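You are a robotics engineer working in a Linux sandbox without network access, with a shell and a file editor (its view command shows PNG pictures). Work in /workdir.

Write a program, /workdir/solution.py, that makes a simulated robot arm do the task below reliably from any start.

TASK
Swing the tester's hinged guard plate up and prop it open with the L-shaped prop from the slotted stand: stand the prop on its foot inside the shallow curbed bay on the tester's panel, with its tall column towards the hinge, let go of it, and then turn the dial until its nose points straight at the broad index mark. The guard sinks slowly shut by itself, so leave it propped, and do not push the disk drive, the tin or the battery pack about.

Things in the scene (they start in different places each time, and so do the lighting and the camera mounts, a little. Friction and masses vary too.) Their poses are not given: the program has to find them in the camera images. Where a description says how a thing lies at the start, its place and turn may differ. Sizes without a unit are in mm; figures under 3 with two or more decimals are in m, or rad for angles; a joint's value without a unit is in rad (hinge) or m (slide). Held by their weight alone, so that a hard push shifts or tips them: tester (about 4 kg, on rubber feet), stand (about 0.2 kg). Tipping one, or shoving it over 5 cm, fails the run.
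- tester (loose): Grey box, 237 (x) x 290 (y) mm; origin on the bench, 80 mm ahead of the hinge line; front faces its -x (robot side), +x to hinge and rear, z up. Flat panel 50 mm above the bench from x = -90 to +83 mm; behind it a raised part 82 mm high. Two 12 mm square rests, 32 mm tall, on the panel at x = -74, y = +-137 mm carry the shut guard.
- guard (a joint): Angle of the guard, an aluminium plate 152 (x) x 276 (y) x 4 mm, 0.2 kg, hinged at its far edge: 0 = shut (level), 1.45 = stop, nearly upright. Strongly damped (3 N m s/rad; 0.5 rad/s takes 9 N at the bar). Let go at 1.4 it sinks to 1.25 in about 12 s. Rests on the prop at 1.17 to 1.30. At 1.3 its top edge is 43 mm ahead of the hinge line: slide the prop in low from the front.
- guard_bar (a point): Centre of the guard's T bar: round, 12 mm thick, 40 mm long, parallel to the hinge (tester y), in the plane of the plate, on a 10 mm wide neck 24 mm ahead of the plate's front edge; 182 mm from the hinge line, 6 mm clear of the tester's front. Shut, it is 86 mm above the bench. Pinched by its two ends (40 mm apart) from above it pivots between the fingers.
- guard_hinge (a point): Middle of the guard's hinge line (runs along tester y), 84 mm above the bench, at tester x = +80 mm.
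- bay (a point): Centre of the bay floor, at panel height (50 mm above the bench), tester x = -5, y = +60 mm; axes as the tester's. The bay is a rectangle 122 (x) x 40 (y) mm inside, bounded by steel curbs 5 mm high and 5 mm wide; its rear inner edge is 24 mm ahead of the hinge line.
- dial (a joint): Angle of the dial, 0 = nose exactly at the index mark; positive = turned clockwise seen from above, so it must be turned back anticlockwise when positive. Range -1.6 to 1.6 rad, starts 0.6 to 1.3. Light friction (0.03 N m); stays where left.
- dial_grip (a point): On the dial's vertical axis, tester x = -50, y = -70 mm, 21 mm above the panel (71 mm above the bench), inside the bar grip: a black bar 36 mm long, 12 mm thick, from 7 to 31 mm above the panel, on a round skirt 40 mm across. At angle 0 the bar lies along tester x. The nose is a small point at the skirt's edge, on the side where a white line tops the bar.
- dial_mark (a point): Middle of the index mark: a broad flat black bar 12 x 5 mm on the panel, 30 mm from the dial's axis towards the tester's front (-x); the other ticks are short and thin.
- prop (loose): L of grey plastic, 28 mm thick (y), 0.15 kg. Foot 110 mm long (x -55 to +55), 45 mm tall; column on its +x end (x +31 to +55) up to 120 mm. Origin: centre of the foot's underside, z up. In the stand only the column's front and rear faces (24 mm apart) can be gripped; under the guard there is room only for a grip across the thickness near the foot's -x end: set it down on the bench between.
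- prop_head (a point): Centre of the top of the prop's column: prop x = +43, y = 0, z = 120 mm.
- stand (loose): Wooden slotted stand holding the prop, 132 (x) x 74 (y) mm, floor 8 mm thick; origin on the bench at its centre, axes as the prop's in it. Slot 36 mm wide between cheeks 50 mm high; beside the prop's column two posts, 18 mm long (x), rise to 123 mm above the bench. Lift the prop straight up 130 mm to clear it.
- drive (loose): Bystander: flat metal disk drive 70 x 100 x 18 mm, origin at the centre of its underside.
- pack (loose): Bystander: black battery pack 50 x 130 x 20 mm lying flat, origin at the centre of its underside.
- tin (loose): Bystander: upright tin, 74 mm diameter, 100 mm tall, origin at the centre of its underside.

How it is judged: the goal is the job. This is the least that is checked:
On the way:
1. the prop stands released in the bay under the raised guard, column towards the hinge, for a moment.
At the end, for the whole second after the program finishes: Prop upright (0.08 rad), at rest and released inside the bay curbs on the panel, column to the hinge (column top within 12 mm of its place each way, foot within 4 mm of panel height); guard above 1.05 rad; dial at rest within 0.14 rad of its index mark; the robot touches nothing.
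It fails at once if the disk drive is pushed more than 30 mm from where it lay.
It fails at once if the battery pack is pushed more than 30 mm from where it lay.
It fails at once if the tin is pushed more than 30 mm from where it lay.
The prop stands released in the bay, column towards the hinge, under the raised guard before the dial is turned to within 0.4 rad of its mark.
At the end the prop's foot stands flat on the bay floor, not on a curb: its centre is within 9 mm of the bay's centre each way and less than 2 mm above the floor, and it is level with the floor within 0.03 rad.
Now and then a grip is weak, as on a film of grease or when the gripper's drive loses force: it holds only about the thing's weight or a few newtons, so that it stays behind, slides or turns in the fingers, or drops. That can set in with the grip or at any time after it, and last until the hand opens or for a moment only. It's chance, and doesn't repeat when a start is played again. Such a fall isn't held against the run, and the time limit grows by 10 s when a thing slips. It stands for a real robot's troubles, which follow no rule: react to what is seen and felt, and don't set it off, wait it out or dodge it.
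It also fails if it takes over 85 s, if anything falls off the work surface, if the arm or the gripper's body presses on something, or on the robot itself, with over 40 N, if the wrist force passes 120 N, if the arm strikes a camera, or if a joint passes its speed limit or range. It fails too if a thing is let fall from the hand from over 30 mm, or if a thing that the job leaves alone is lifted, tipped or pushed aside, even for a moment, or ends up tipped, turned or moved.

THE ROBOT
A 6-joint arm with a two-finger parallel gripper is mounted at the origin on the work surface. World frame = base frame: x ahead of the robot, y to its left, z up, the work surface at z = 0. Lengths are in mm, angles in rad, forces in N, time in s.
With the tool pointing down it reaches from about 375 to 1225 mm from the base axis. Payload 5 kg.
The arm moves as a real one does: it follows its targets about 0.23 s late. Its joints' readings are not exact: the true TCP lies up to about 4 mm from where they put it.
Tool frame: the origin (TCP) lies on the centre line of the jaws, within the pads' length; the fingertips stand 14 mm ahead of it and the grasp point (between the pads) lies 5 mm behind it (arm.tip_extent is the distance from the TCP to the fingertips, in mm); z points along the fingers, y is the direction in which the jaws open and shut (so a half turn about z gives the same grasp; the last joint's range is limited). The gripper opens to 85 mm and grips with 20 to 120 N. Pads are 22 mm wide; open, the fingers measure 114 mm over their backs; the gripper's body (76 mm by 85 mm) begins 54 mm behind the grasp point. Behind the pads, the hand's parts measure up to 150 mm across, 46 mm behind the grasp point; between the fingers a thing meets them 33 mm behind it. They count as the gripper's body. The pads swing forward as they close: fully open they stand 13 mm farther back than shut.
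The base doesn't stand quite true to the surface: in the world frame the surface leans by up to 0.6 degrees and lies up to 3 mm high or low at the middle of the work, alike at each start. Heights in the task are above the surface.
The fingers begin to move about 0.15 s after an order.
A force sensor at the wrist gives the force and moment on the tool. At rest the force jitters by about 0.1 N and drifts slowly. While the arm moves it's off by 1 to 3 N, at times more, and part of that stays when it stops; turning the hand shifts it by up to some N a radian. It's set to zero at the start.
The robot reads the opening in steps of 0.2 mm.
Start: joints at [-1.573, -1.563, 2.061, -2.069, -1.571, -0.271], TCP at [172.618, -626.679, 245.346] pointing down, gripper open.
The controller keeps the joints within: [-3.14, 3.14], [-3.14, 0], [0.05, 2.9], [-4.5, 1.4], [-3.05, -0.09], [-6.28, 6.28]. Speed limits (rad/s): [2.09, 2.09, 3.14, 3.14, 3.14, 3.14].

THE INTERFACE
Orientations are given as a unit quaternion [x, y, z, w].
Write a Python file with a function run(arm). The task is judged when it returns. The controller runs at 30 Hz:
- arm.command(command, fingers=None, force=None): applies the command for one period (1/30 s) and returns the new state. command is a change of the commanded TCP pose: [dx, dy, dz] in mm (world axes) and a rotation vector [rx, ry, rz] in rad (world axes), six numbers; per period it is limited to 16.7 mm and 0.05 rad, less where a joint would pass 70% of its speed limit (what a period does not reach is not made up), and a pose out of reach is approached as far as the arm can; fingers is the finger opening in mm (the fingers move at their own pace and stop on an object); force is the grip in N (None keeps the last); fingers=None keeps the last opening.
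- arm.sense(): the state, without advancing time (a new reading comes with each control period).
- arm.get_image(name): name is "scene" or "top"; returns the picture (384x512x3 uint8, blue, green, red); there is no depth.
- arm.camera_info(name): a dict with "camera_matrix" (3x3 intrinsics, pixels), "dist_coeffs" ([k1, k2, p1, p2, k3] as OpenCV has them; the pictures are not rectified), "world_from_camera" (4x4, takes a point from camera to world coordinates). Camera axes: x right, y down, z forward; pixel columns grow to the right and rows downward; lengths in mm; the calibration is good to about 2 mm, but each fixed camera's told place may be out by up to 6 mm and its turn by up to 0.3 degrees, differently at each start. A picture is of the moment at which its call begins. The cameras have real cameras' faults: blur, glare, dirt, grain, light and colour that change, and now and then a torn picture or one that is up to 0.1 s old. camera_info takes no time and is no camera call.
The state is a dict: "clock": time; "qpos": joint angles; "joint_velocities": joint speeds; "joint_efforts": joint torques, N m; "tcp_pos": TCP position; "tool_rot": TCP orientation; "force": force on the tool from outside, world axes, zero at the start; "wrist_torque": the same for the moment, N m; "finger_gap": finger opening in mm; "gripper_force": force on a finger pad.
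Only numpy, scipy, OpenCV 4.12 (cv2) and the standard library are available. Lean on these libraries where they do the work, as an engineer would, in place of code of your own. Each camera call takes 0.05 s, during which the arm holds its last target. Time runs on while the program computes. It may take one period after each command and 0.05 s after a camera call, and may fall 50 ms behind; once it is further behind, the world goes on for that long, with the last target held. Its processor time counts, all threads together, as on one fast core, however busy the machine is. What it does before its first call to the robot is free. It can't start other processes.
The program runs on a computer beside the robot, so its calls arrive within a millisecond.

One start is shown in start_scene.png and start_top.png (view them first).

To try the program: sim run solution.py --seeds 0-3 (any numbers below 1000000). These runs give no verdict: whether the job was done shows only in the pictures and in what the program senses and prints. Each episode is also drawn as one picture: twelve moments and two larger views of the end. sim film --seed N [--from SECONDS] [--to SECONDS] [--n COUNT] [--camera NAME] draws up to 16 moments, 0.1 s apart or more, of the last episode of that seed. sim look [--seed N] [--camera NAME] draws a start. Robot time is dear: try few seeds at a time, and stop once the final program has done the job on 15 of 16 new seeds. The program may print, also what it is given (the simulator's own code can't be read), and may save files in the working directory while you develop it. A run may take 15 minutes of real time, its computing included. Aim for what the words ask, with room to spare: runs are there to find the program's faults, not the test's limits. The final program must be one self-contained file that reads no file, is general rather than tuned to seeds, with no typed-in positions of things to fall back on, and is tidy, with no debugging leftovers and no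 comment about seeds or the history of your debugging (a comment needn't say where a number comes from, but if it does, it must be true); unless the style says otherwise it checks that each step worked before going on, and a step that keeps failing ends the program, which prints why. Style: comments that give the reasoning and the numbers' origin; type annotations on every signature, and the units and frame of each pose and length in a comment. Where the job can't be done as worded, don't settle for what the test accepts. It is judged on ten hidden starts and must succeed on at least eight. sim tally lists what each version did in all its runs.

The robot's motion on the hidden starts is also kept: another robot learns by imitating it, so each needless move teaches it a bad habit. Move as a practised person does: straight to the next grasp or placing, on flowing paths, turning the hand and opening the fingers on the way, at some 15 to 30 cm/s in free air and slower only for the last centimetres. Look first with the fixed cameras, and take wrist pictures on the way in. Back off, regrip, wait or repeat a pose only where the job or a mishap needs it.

View /workdir/start_scene.png

View /workdir/start_top.png

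```bash
cd /workdir; ls -la; sim --help; sim run --help; sim look --help; sim film --help; nproc; python3 -V
```

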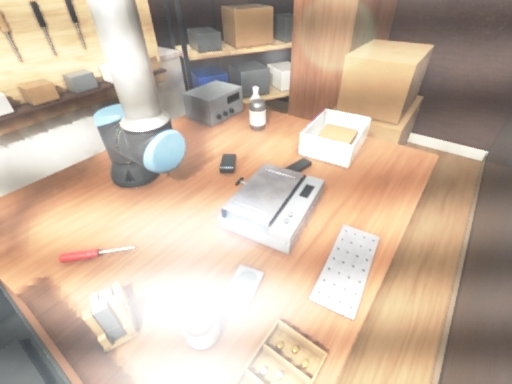

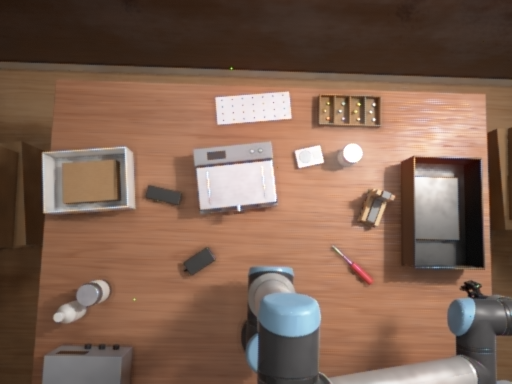

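```text
total 436
drwxr-xr-x  3 agent agent   4096 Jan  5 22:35 .
drwxr-xr-x 23 root  root    4096 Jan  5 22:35 ..
drwxr-xr-x  2 agent agent   4096 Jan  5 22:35 pics
-rw-r--r--  1 agent agent 227842 Jan  1  1970 start_scene.png
-rw-r--r--  1 agent agent 202926 Jan  1  1970 start_top.png
usage: sim [-h] {run,look,film,tally} ...

positional arguments:
  {run,look,film,tally}

options:
  -h, --help            show this help message and exit
usage: sim run [-h] [--seeds SEEDS] [--film] program

positional arguments:
  program

options:
  -h, --help     show this help message and exit
  --seeds SEEDS
  --film
usage: sim look [-h] [--seed SEED] [--camera CAMERA]

options:
  -h, --help       show this help message and exit
  --seed SEED
  --camera CAMERA
usage: sim film [-h] [--seed SEED] [--from START] [--to STOP] [--n N]
                [--camera CAMERA]

options:
  -h, --help       show this help message and exit
  --seed SEED
  --from START
  --to STOP
  --n N
  --camera CAMERA
4
Python 3.13.15
```

```bash
cd /workdir; mkdir -p data; cat > grab.py <<'E'
import numpy as np, cv2, pickle, time, os
def run(arm):
    d={'s':arm.sense(),'tip':arm.tip_extent}
    for n in('top','scene'):
        d[n+'_info']=arm.camera_info(n)
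        d[n]=[arm.get_image(n) for _ in range(5)]
    k=int(abs(d['top_info']['world_from_camera'][0][3])*1e4)
    pickle.dump(d,open(f'data/g{k}.pkl','wb'))
    print(k,d['s'],d['tip'],d['top_info'],d['scene_info'],[a for a in dir(arm) if a[0]!='_'])
E
time sim run grab.py --seeds 0-1; ls data pics
```

```text
seed 0: ran (1.8 s)
  peaks (forces smoothed over 0.04 s; joint_speed as a share of its limit): {'wrist_N': 0.03, 'joint_speed': 0.0}
  printed:
    3628034 {'clock': 0.0, 'qpos': array([-1.57300196, -1.56330099,  2.06120414, -2.06879921, -1.57079995,
           -0.27100567]), 'joint_velocities': array([ 8.44853235e-05, -6.36330941e-04, -1.61426239e-03,  4.00446186e-04,
           -1.99729051e-03,  1.94779603e-04]), 'joint_efforts': array([-1.86323332e-01, -4.17906462e+01, -4.14977391e+01, -4.11525546e+00,
           -7.18033988e-03,  2.65752071e-03]), 'tcp_pos': array([ 172.61720474, -626.67693116,  245.34410195]), 'tool_rot': array([ 7.95479338e-01, -6.05980710e-01,  2.86884923e-05,  4.08296095e-05]), 'force': array([0., 0., 0.]), 'wrist_torque': array([-3.86736481e-05, -5.44150584e-04,  3.29162347e-04]), 'gripper_force': 0.0, 'finger_gap': 85.455} 14.0 {'camera_matrix': array([[429.776,   0.   , 255.5  ],
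           [  0.   , 429.776, 191.5  ],
           [  0.   ,   0.   ,   1.   ]]), 'dist_coeffs': array([0., 0., 0., 0., 0.]), 'world_from_camera': array([[ 1.10517691e-02, -9.93007883e-01,  1.17529580e-01,
             3.62803432e+02],
           [-9.99935430e-01, -1.06642763e-02,  3.92535250e-03,
             6.11262090e+01],
           [-2.64453805e-03, -1.17565374e-01, -9.93061624e-01,
             1.61730629e+03],
           [ 0.00000000e+00,  0.00000000e+00,  0.00000000e+00,
             1.00000000e+00]])} {'camera_matrix': array([[278.93333333,   0.        , 255.76666667],
           [  0.        , 278.93333333, 191.76666667],
           [  0.        ,   0.        ,   1.        ]]), 'dist_coeffs': array([0., 0., 0., 0., 0.]), 'world_from_camera': array([[ 7.89442315e-01,  3.90649182e-01, -4.73470219e-01,
             9.46793233e+02],
           [ 6.13774243e-01, -4.92478598e-01,  6.17046197e-01,
            -4.73145903e+02],
           [ 7.87464253e-03, -7.77726203e-01, -6.28553851e-01,
             6.37375434e+02],
           [ 0.00000000e+00,  0.00000000e+00,  0.00000000e+00,
             1.00000000e+00]])} ['Unreachable', 'camera_info', 'command', 'get_image', 'sense', 'tip_extent']
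seed 1: ran (1.8 s)
  peaks (forces smoothed over 0.04 s; joint_speed as a share of its limit): {'wrist_N': 0.03, 'joint_speed': 0.0}
  printed:
    3622019 {'clock': 0.0, 'qpos': array([-1.5729993 , -1.56329856,  2.06120043, -2.06880185, -1.5707992 ,
           -0.27099864]), 'joint_velocities': array([-6.85469471e-04, -9.35665098e-05, -1.45004430e-03,  8.17501323e-04,
            1.45253341e-04,  1.16628574e-03]), 'joint_efforts': array([-1.84846900e-01, -4.17995742e+01, -4.14943694e+01, -4.11424436e+00,
            3.43231183e-04,  6.27437636e-03]), 'tcp_pos': array([ 172.61906919, -626.67939063,  245.34519725]), 'tool_rot': array([ 7.95478014e-01, -6.05982447e-01,  3.01695008e-05,  4.21615937e-05]), 'force': array([0., 0., 0.]), 'wrist_torque': array([0.00630701, 0.00420443, 0.00237655]), 'gripper_force': 0.0, 'finger_gap': 85.455} 14.0 {'camera_matrix': array([[429.776,   0.   , 255.5  ],
           [  0.   , 429.776, 191.5  ],
           [  0.   ,   0.   ,   1.   ]]), 'dist_coeffs': array([0., 0., 0., 0., 0.]), 'world_from_camera': array([[ 1.42152706e-02, -9.92548723e-01,  1.21016357e-01,
             3.62201961e+02],
           [-9.99775785e-01, -1.60086684e-02, -1.38601101e-02,
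             8.18564509e+01],
           [ 1.56941453e-02, -1.20792198e-01, -9.92553746e-01,
             1.59925480e+03],
           [ 0.00000000e+00,  0.00000000e+00,  0.00000000e+00,
             1.00000000e+00]])} {'camera_matrix': array([[278.93333333,   0.        , 255.76666667],
           [  0.        , 278.93333333, 191.76666667],
           [  0.        ,   0.        ,   1.        ]]), 'dist_coeffs': array([0., 0., 0., 0., 0.]), 'world_from_camera': array([[ 8.14647902e-01,  3.76276521e-01, -4.41321623e-01,
             9.30943101e+02],
           [ 5.79857276e-01, -5.42485305e-01,  6.07844745e-01,
            -4.52399193e+02],
           [-1.06927897e-02, -7.51083000e-01, -6.60121194e-01,
             6.37841593e+02],
           [ 0.00000000e+00,  0.00000000e+00,  0.00000000e+00,
             1.00000000e+00]])} ['Unreachable', 'camera_info', 'command', 'get_image', 'sense', 'tip_extent']
2 run
data:
g3622019.pkl
g3628034.pkl

pics:

real	0m3.947s
user	0m0.024s
sys	0m0.004s
```

```bash
cd /workdir; sed -i 's/print(k,d.*/print(k)/' grab.py; sim run grab.py --seeds 2-15 | grep -A3 seed | grep -E '^ +[0-9]+$' | tr -d ' ' > ids; mv data/g3628034.pkl data/s0.pkl; mv data/g3622019.pkl data/s1.pkl; i=2; for k in $(cat ids); do mv data/g$k.pkl data/s$i.pkl; i=$((i+1)); done; ls data pics
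cat > mont.py <<'E'
import pickle,cv2,numpy as np
for n in('top','scene'):
    ims=[pickle.load(open(f'data/s{i}.pkl','rb'))[n][0] for i in range(16)]
    cv2.imwrite(f'm_{n}.png',np.vstack([np.hstack(ims[4*r:4*r+4]) for r in range(4)]))
E
python3 mont.py
```

View /workdir/m_top.png

View /workdir/m_scene.png

```text
data:
s0.pkl
s1.pkl
s10.pkl
s11.pkl
s12.pkl
s13.pkl
s14.pkl
s15.pkl
s2.pkl
s3.pkl
s4.pkl
s5.pkl
s6.pkl
s7.pkl
s8.pkl
s9.pkl

pics:
```

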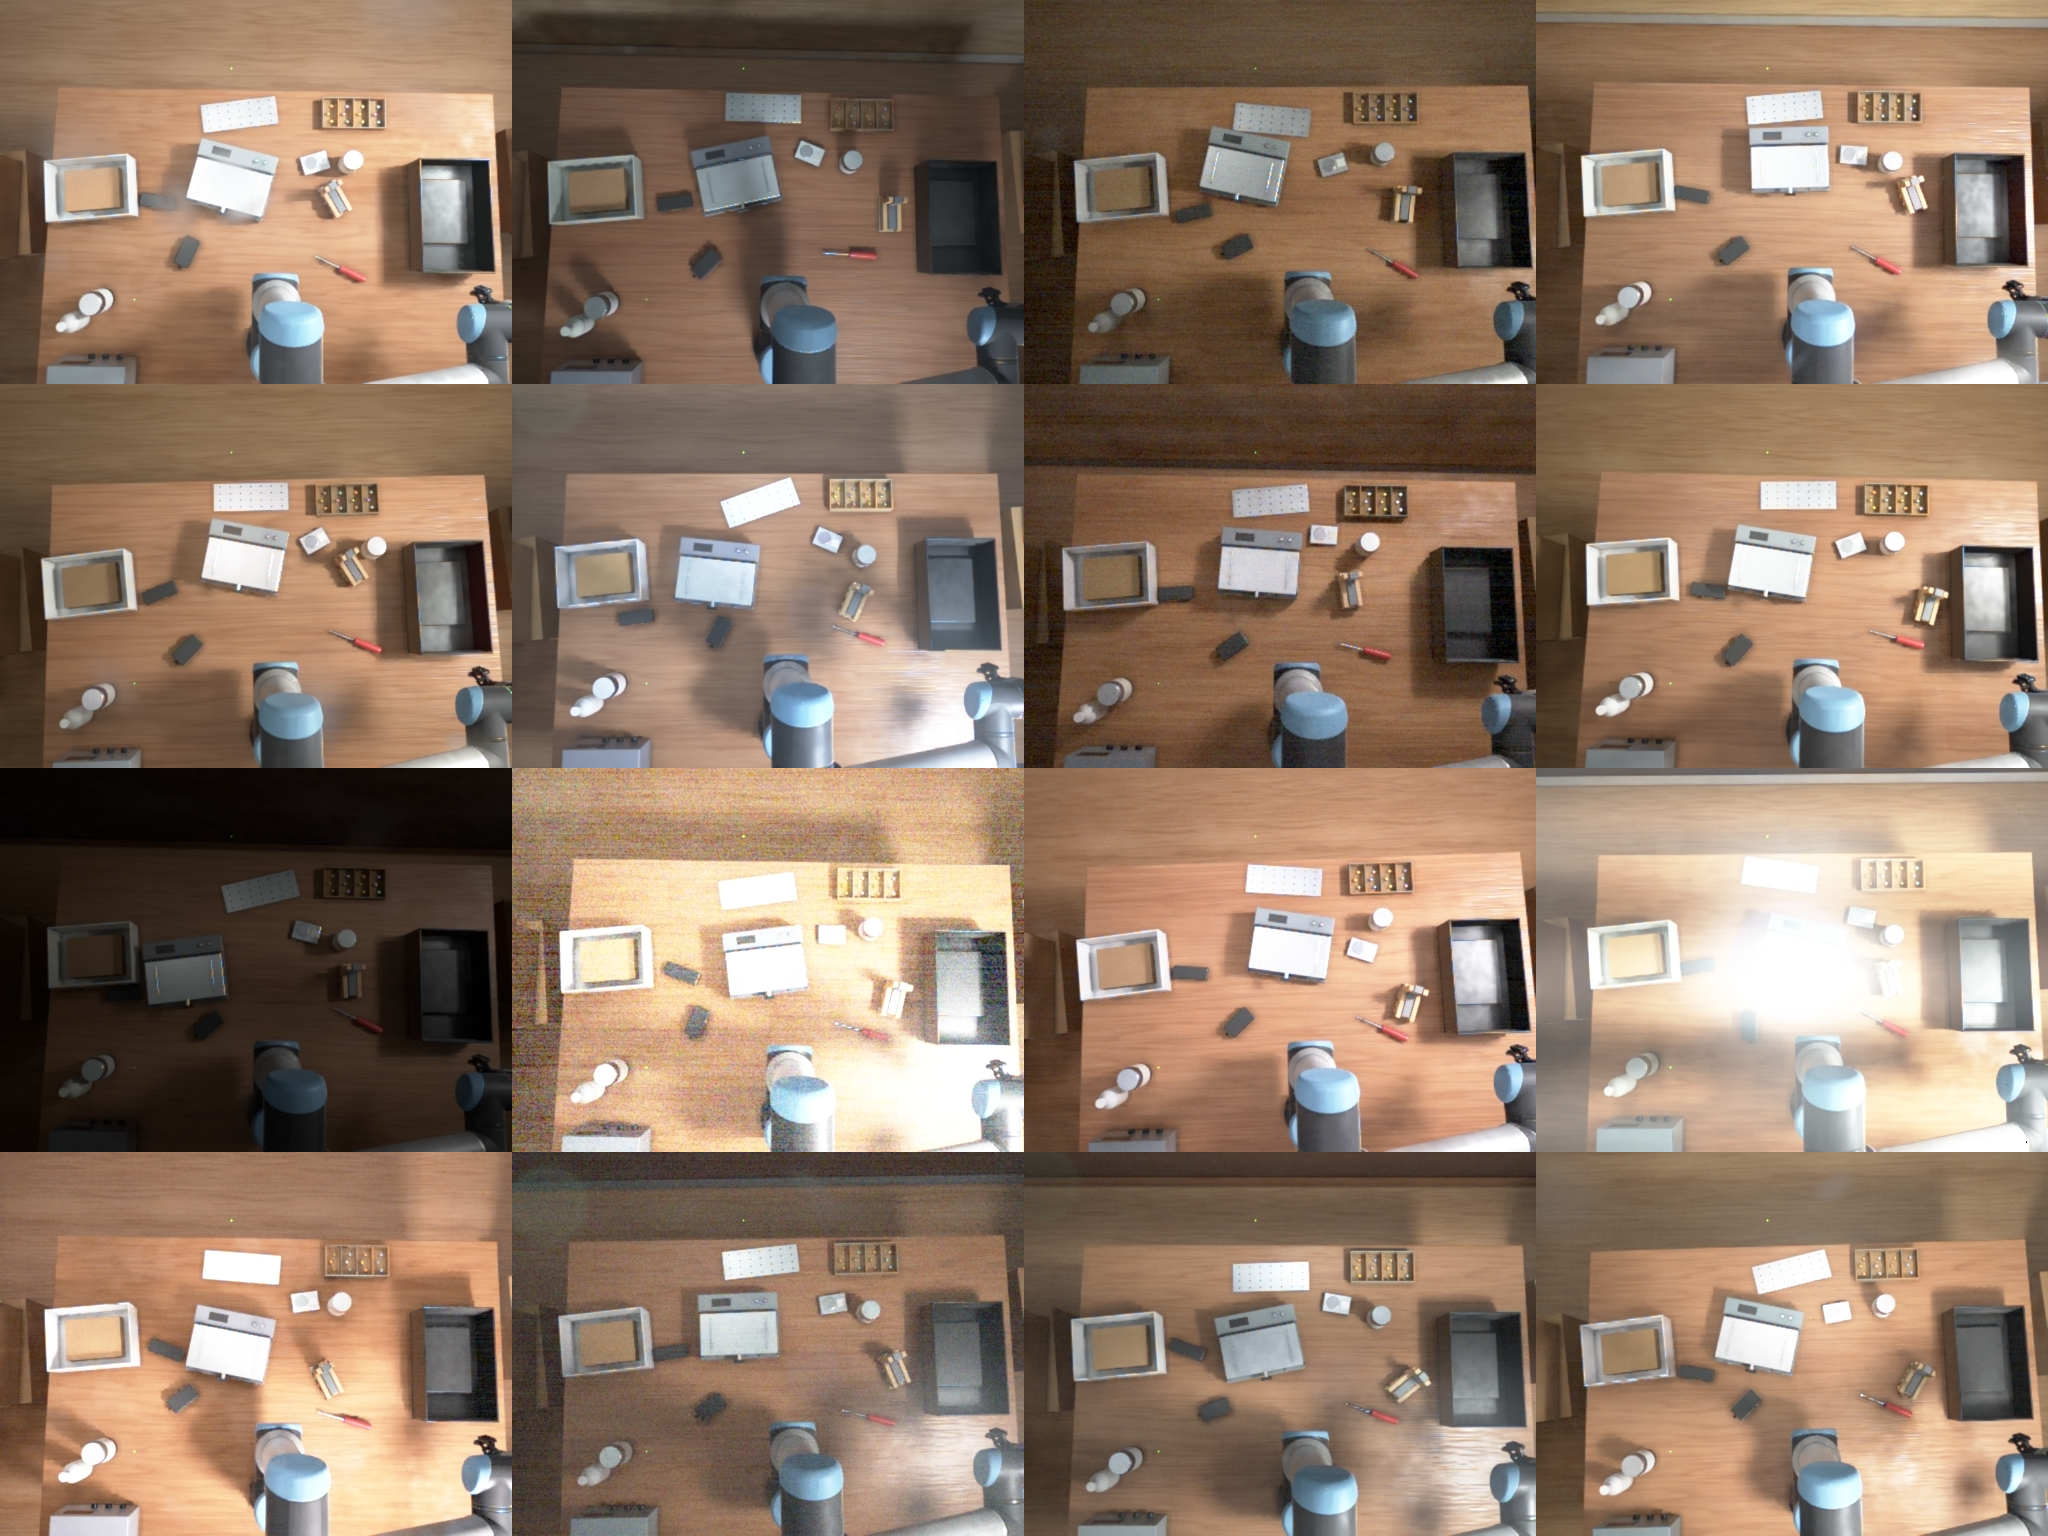

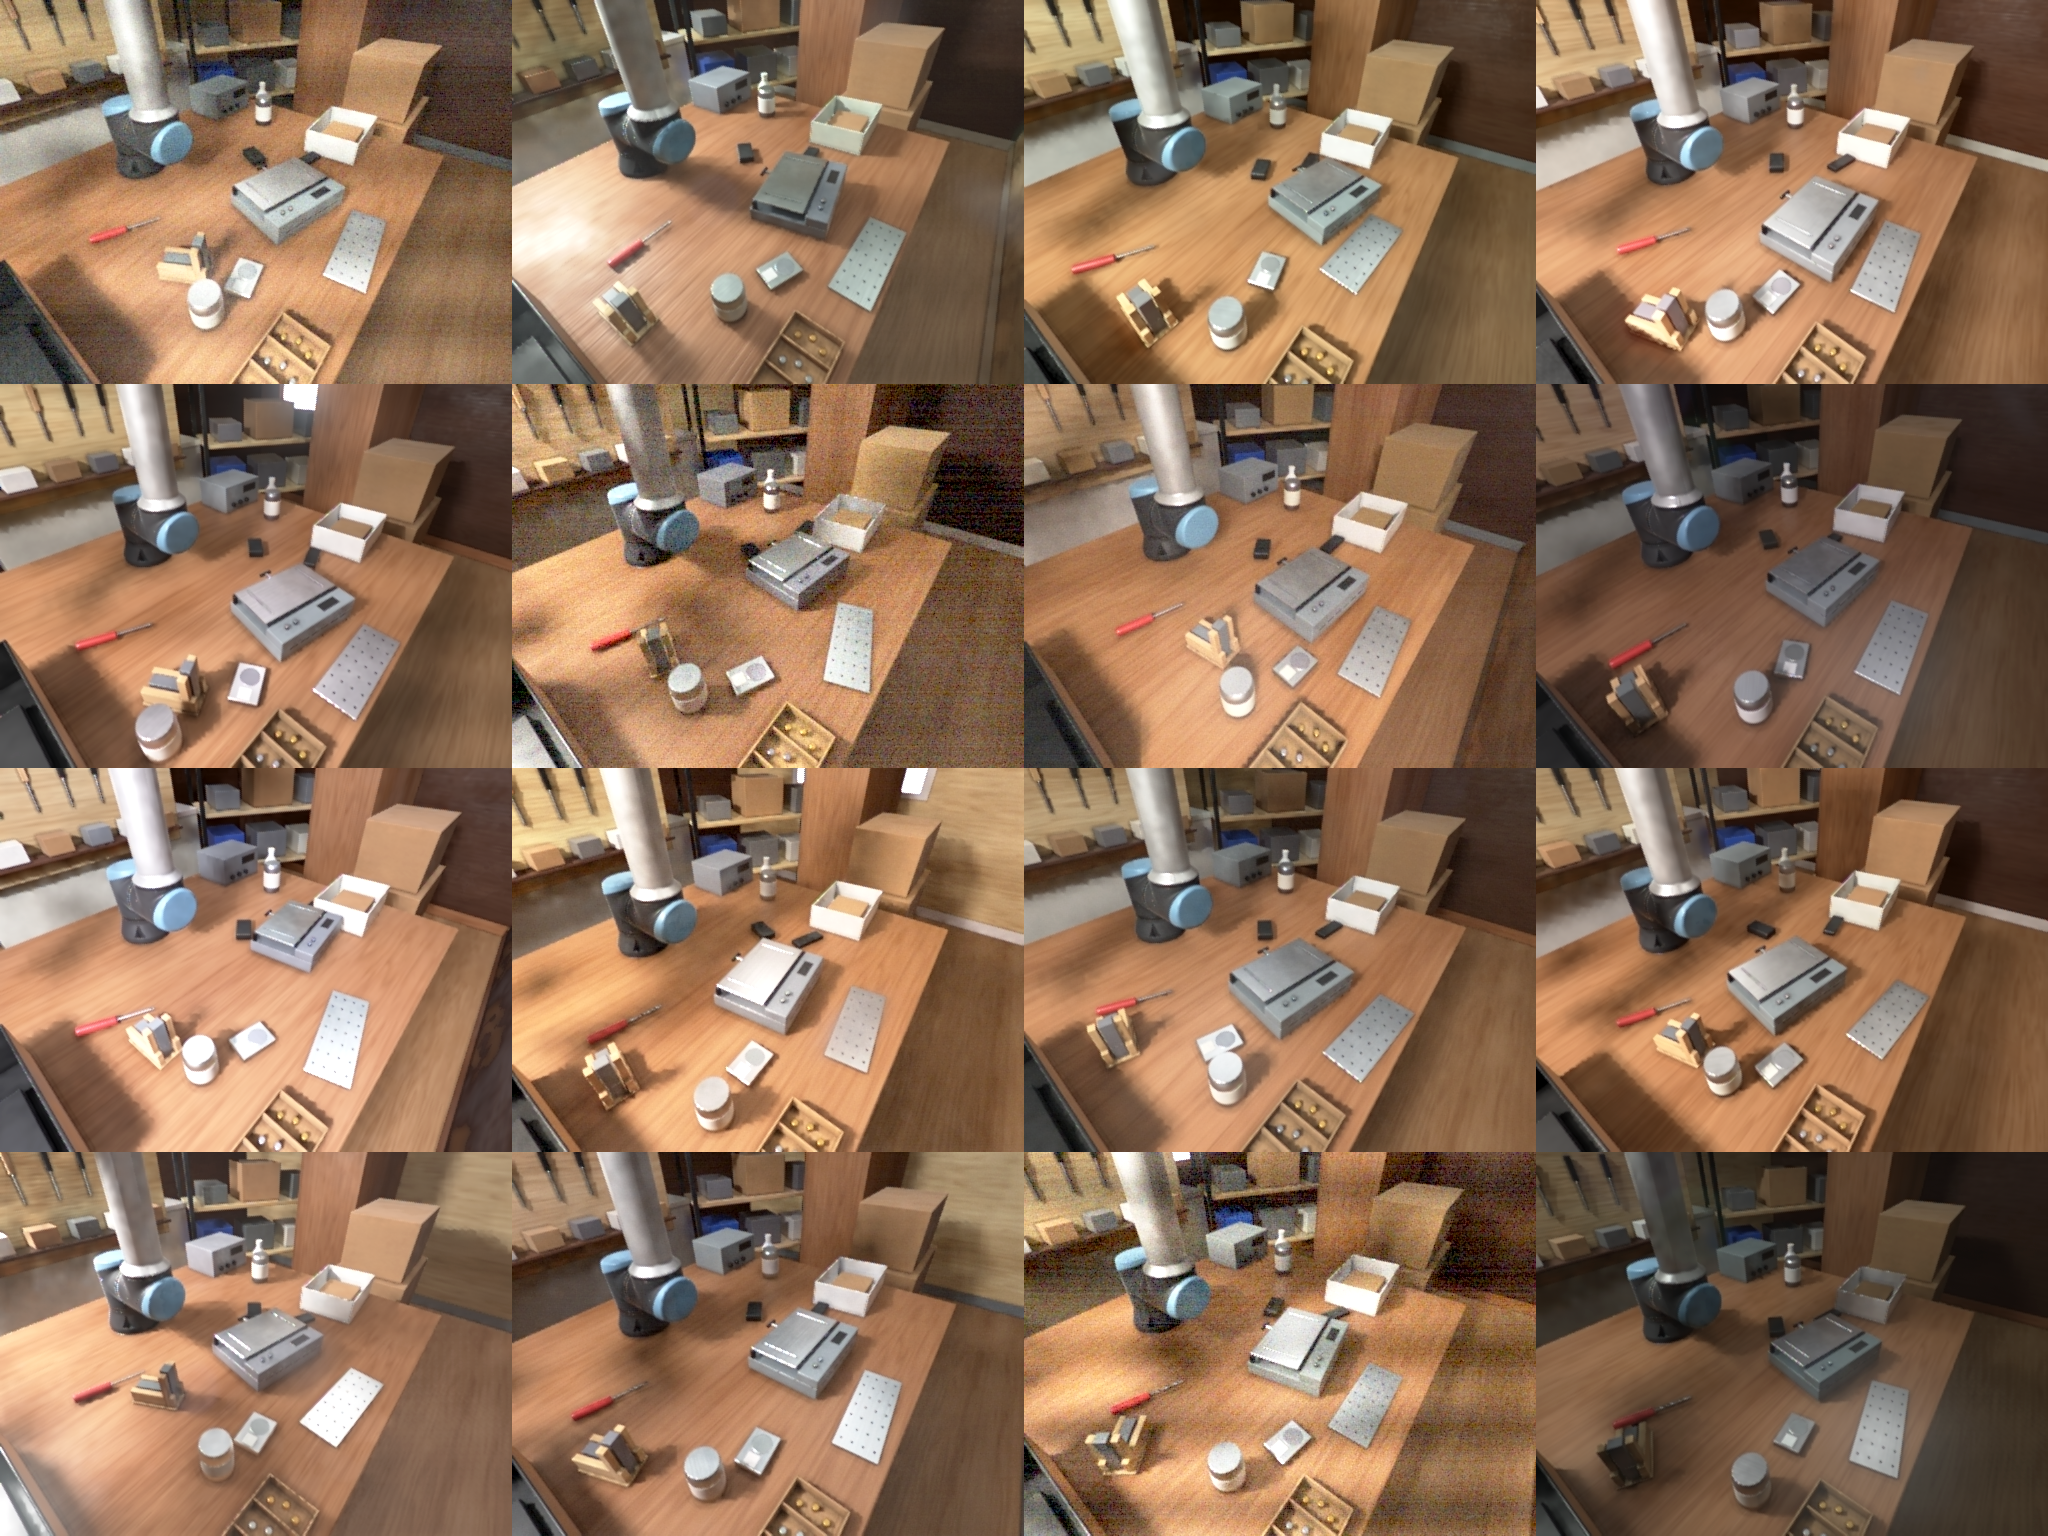

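```bash
cd /workdir; cat > z.py <<'E'
import pickle,cv2,numpy as np
def L(i,n): return np.mean(pickle.load(open(f'data/s{i}.pkl','rb'))[n],0).astype(np.uint8)
def c(i,n,x,y,w): return cv2.resize(L(i,n)[y-w:y+w,x-w:x+w],(600,600),interpolation=cv2.INTER_CUBIC)
cv2.imwrite('z.png',np.vstack([np.hstack([c(3,'top',253,160,60),c(14,'top',237,190,60),c(3,'scene',283,225,70)]),np.hstack([c(10,'scene',268,220,70),c(1,'scene',285,195,60),c(13,'scene',290,200,70)]),np.hstack([c(4,'scene',175,305,45),c(2,'scene',122,312,45),c(7,'top',393,220,30)])]))
E
python3 z.py
```

View /workdir/z.png

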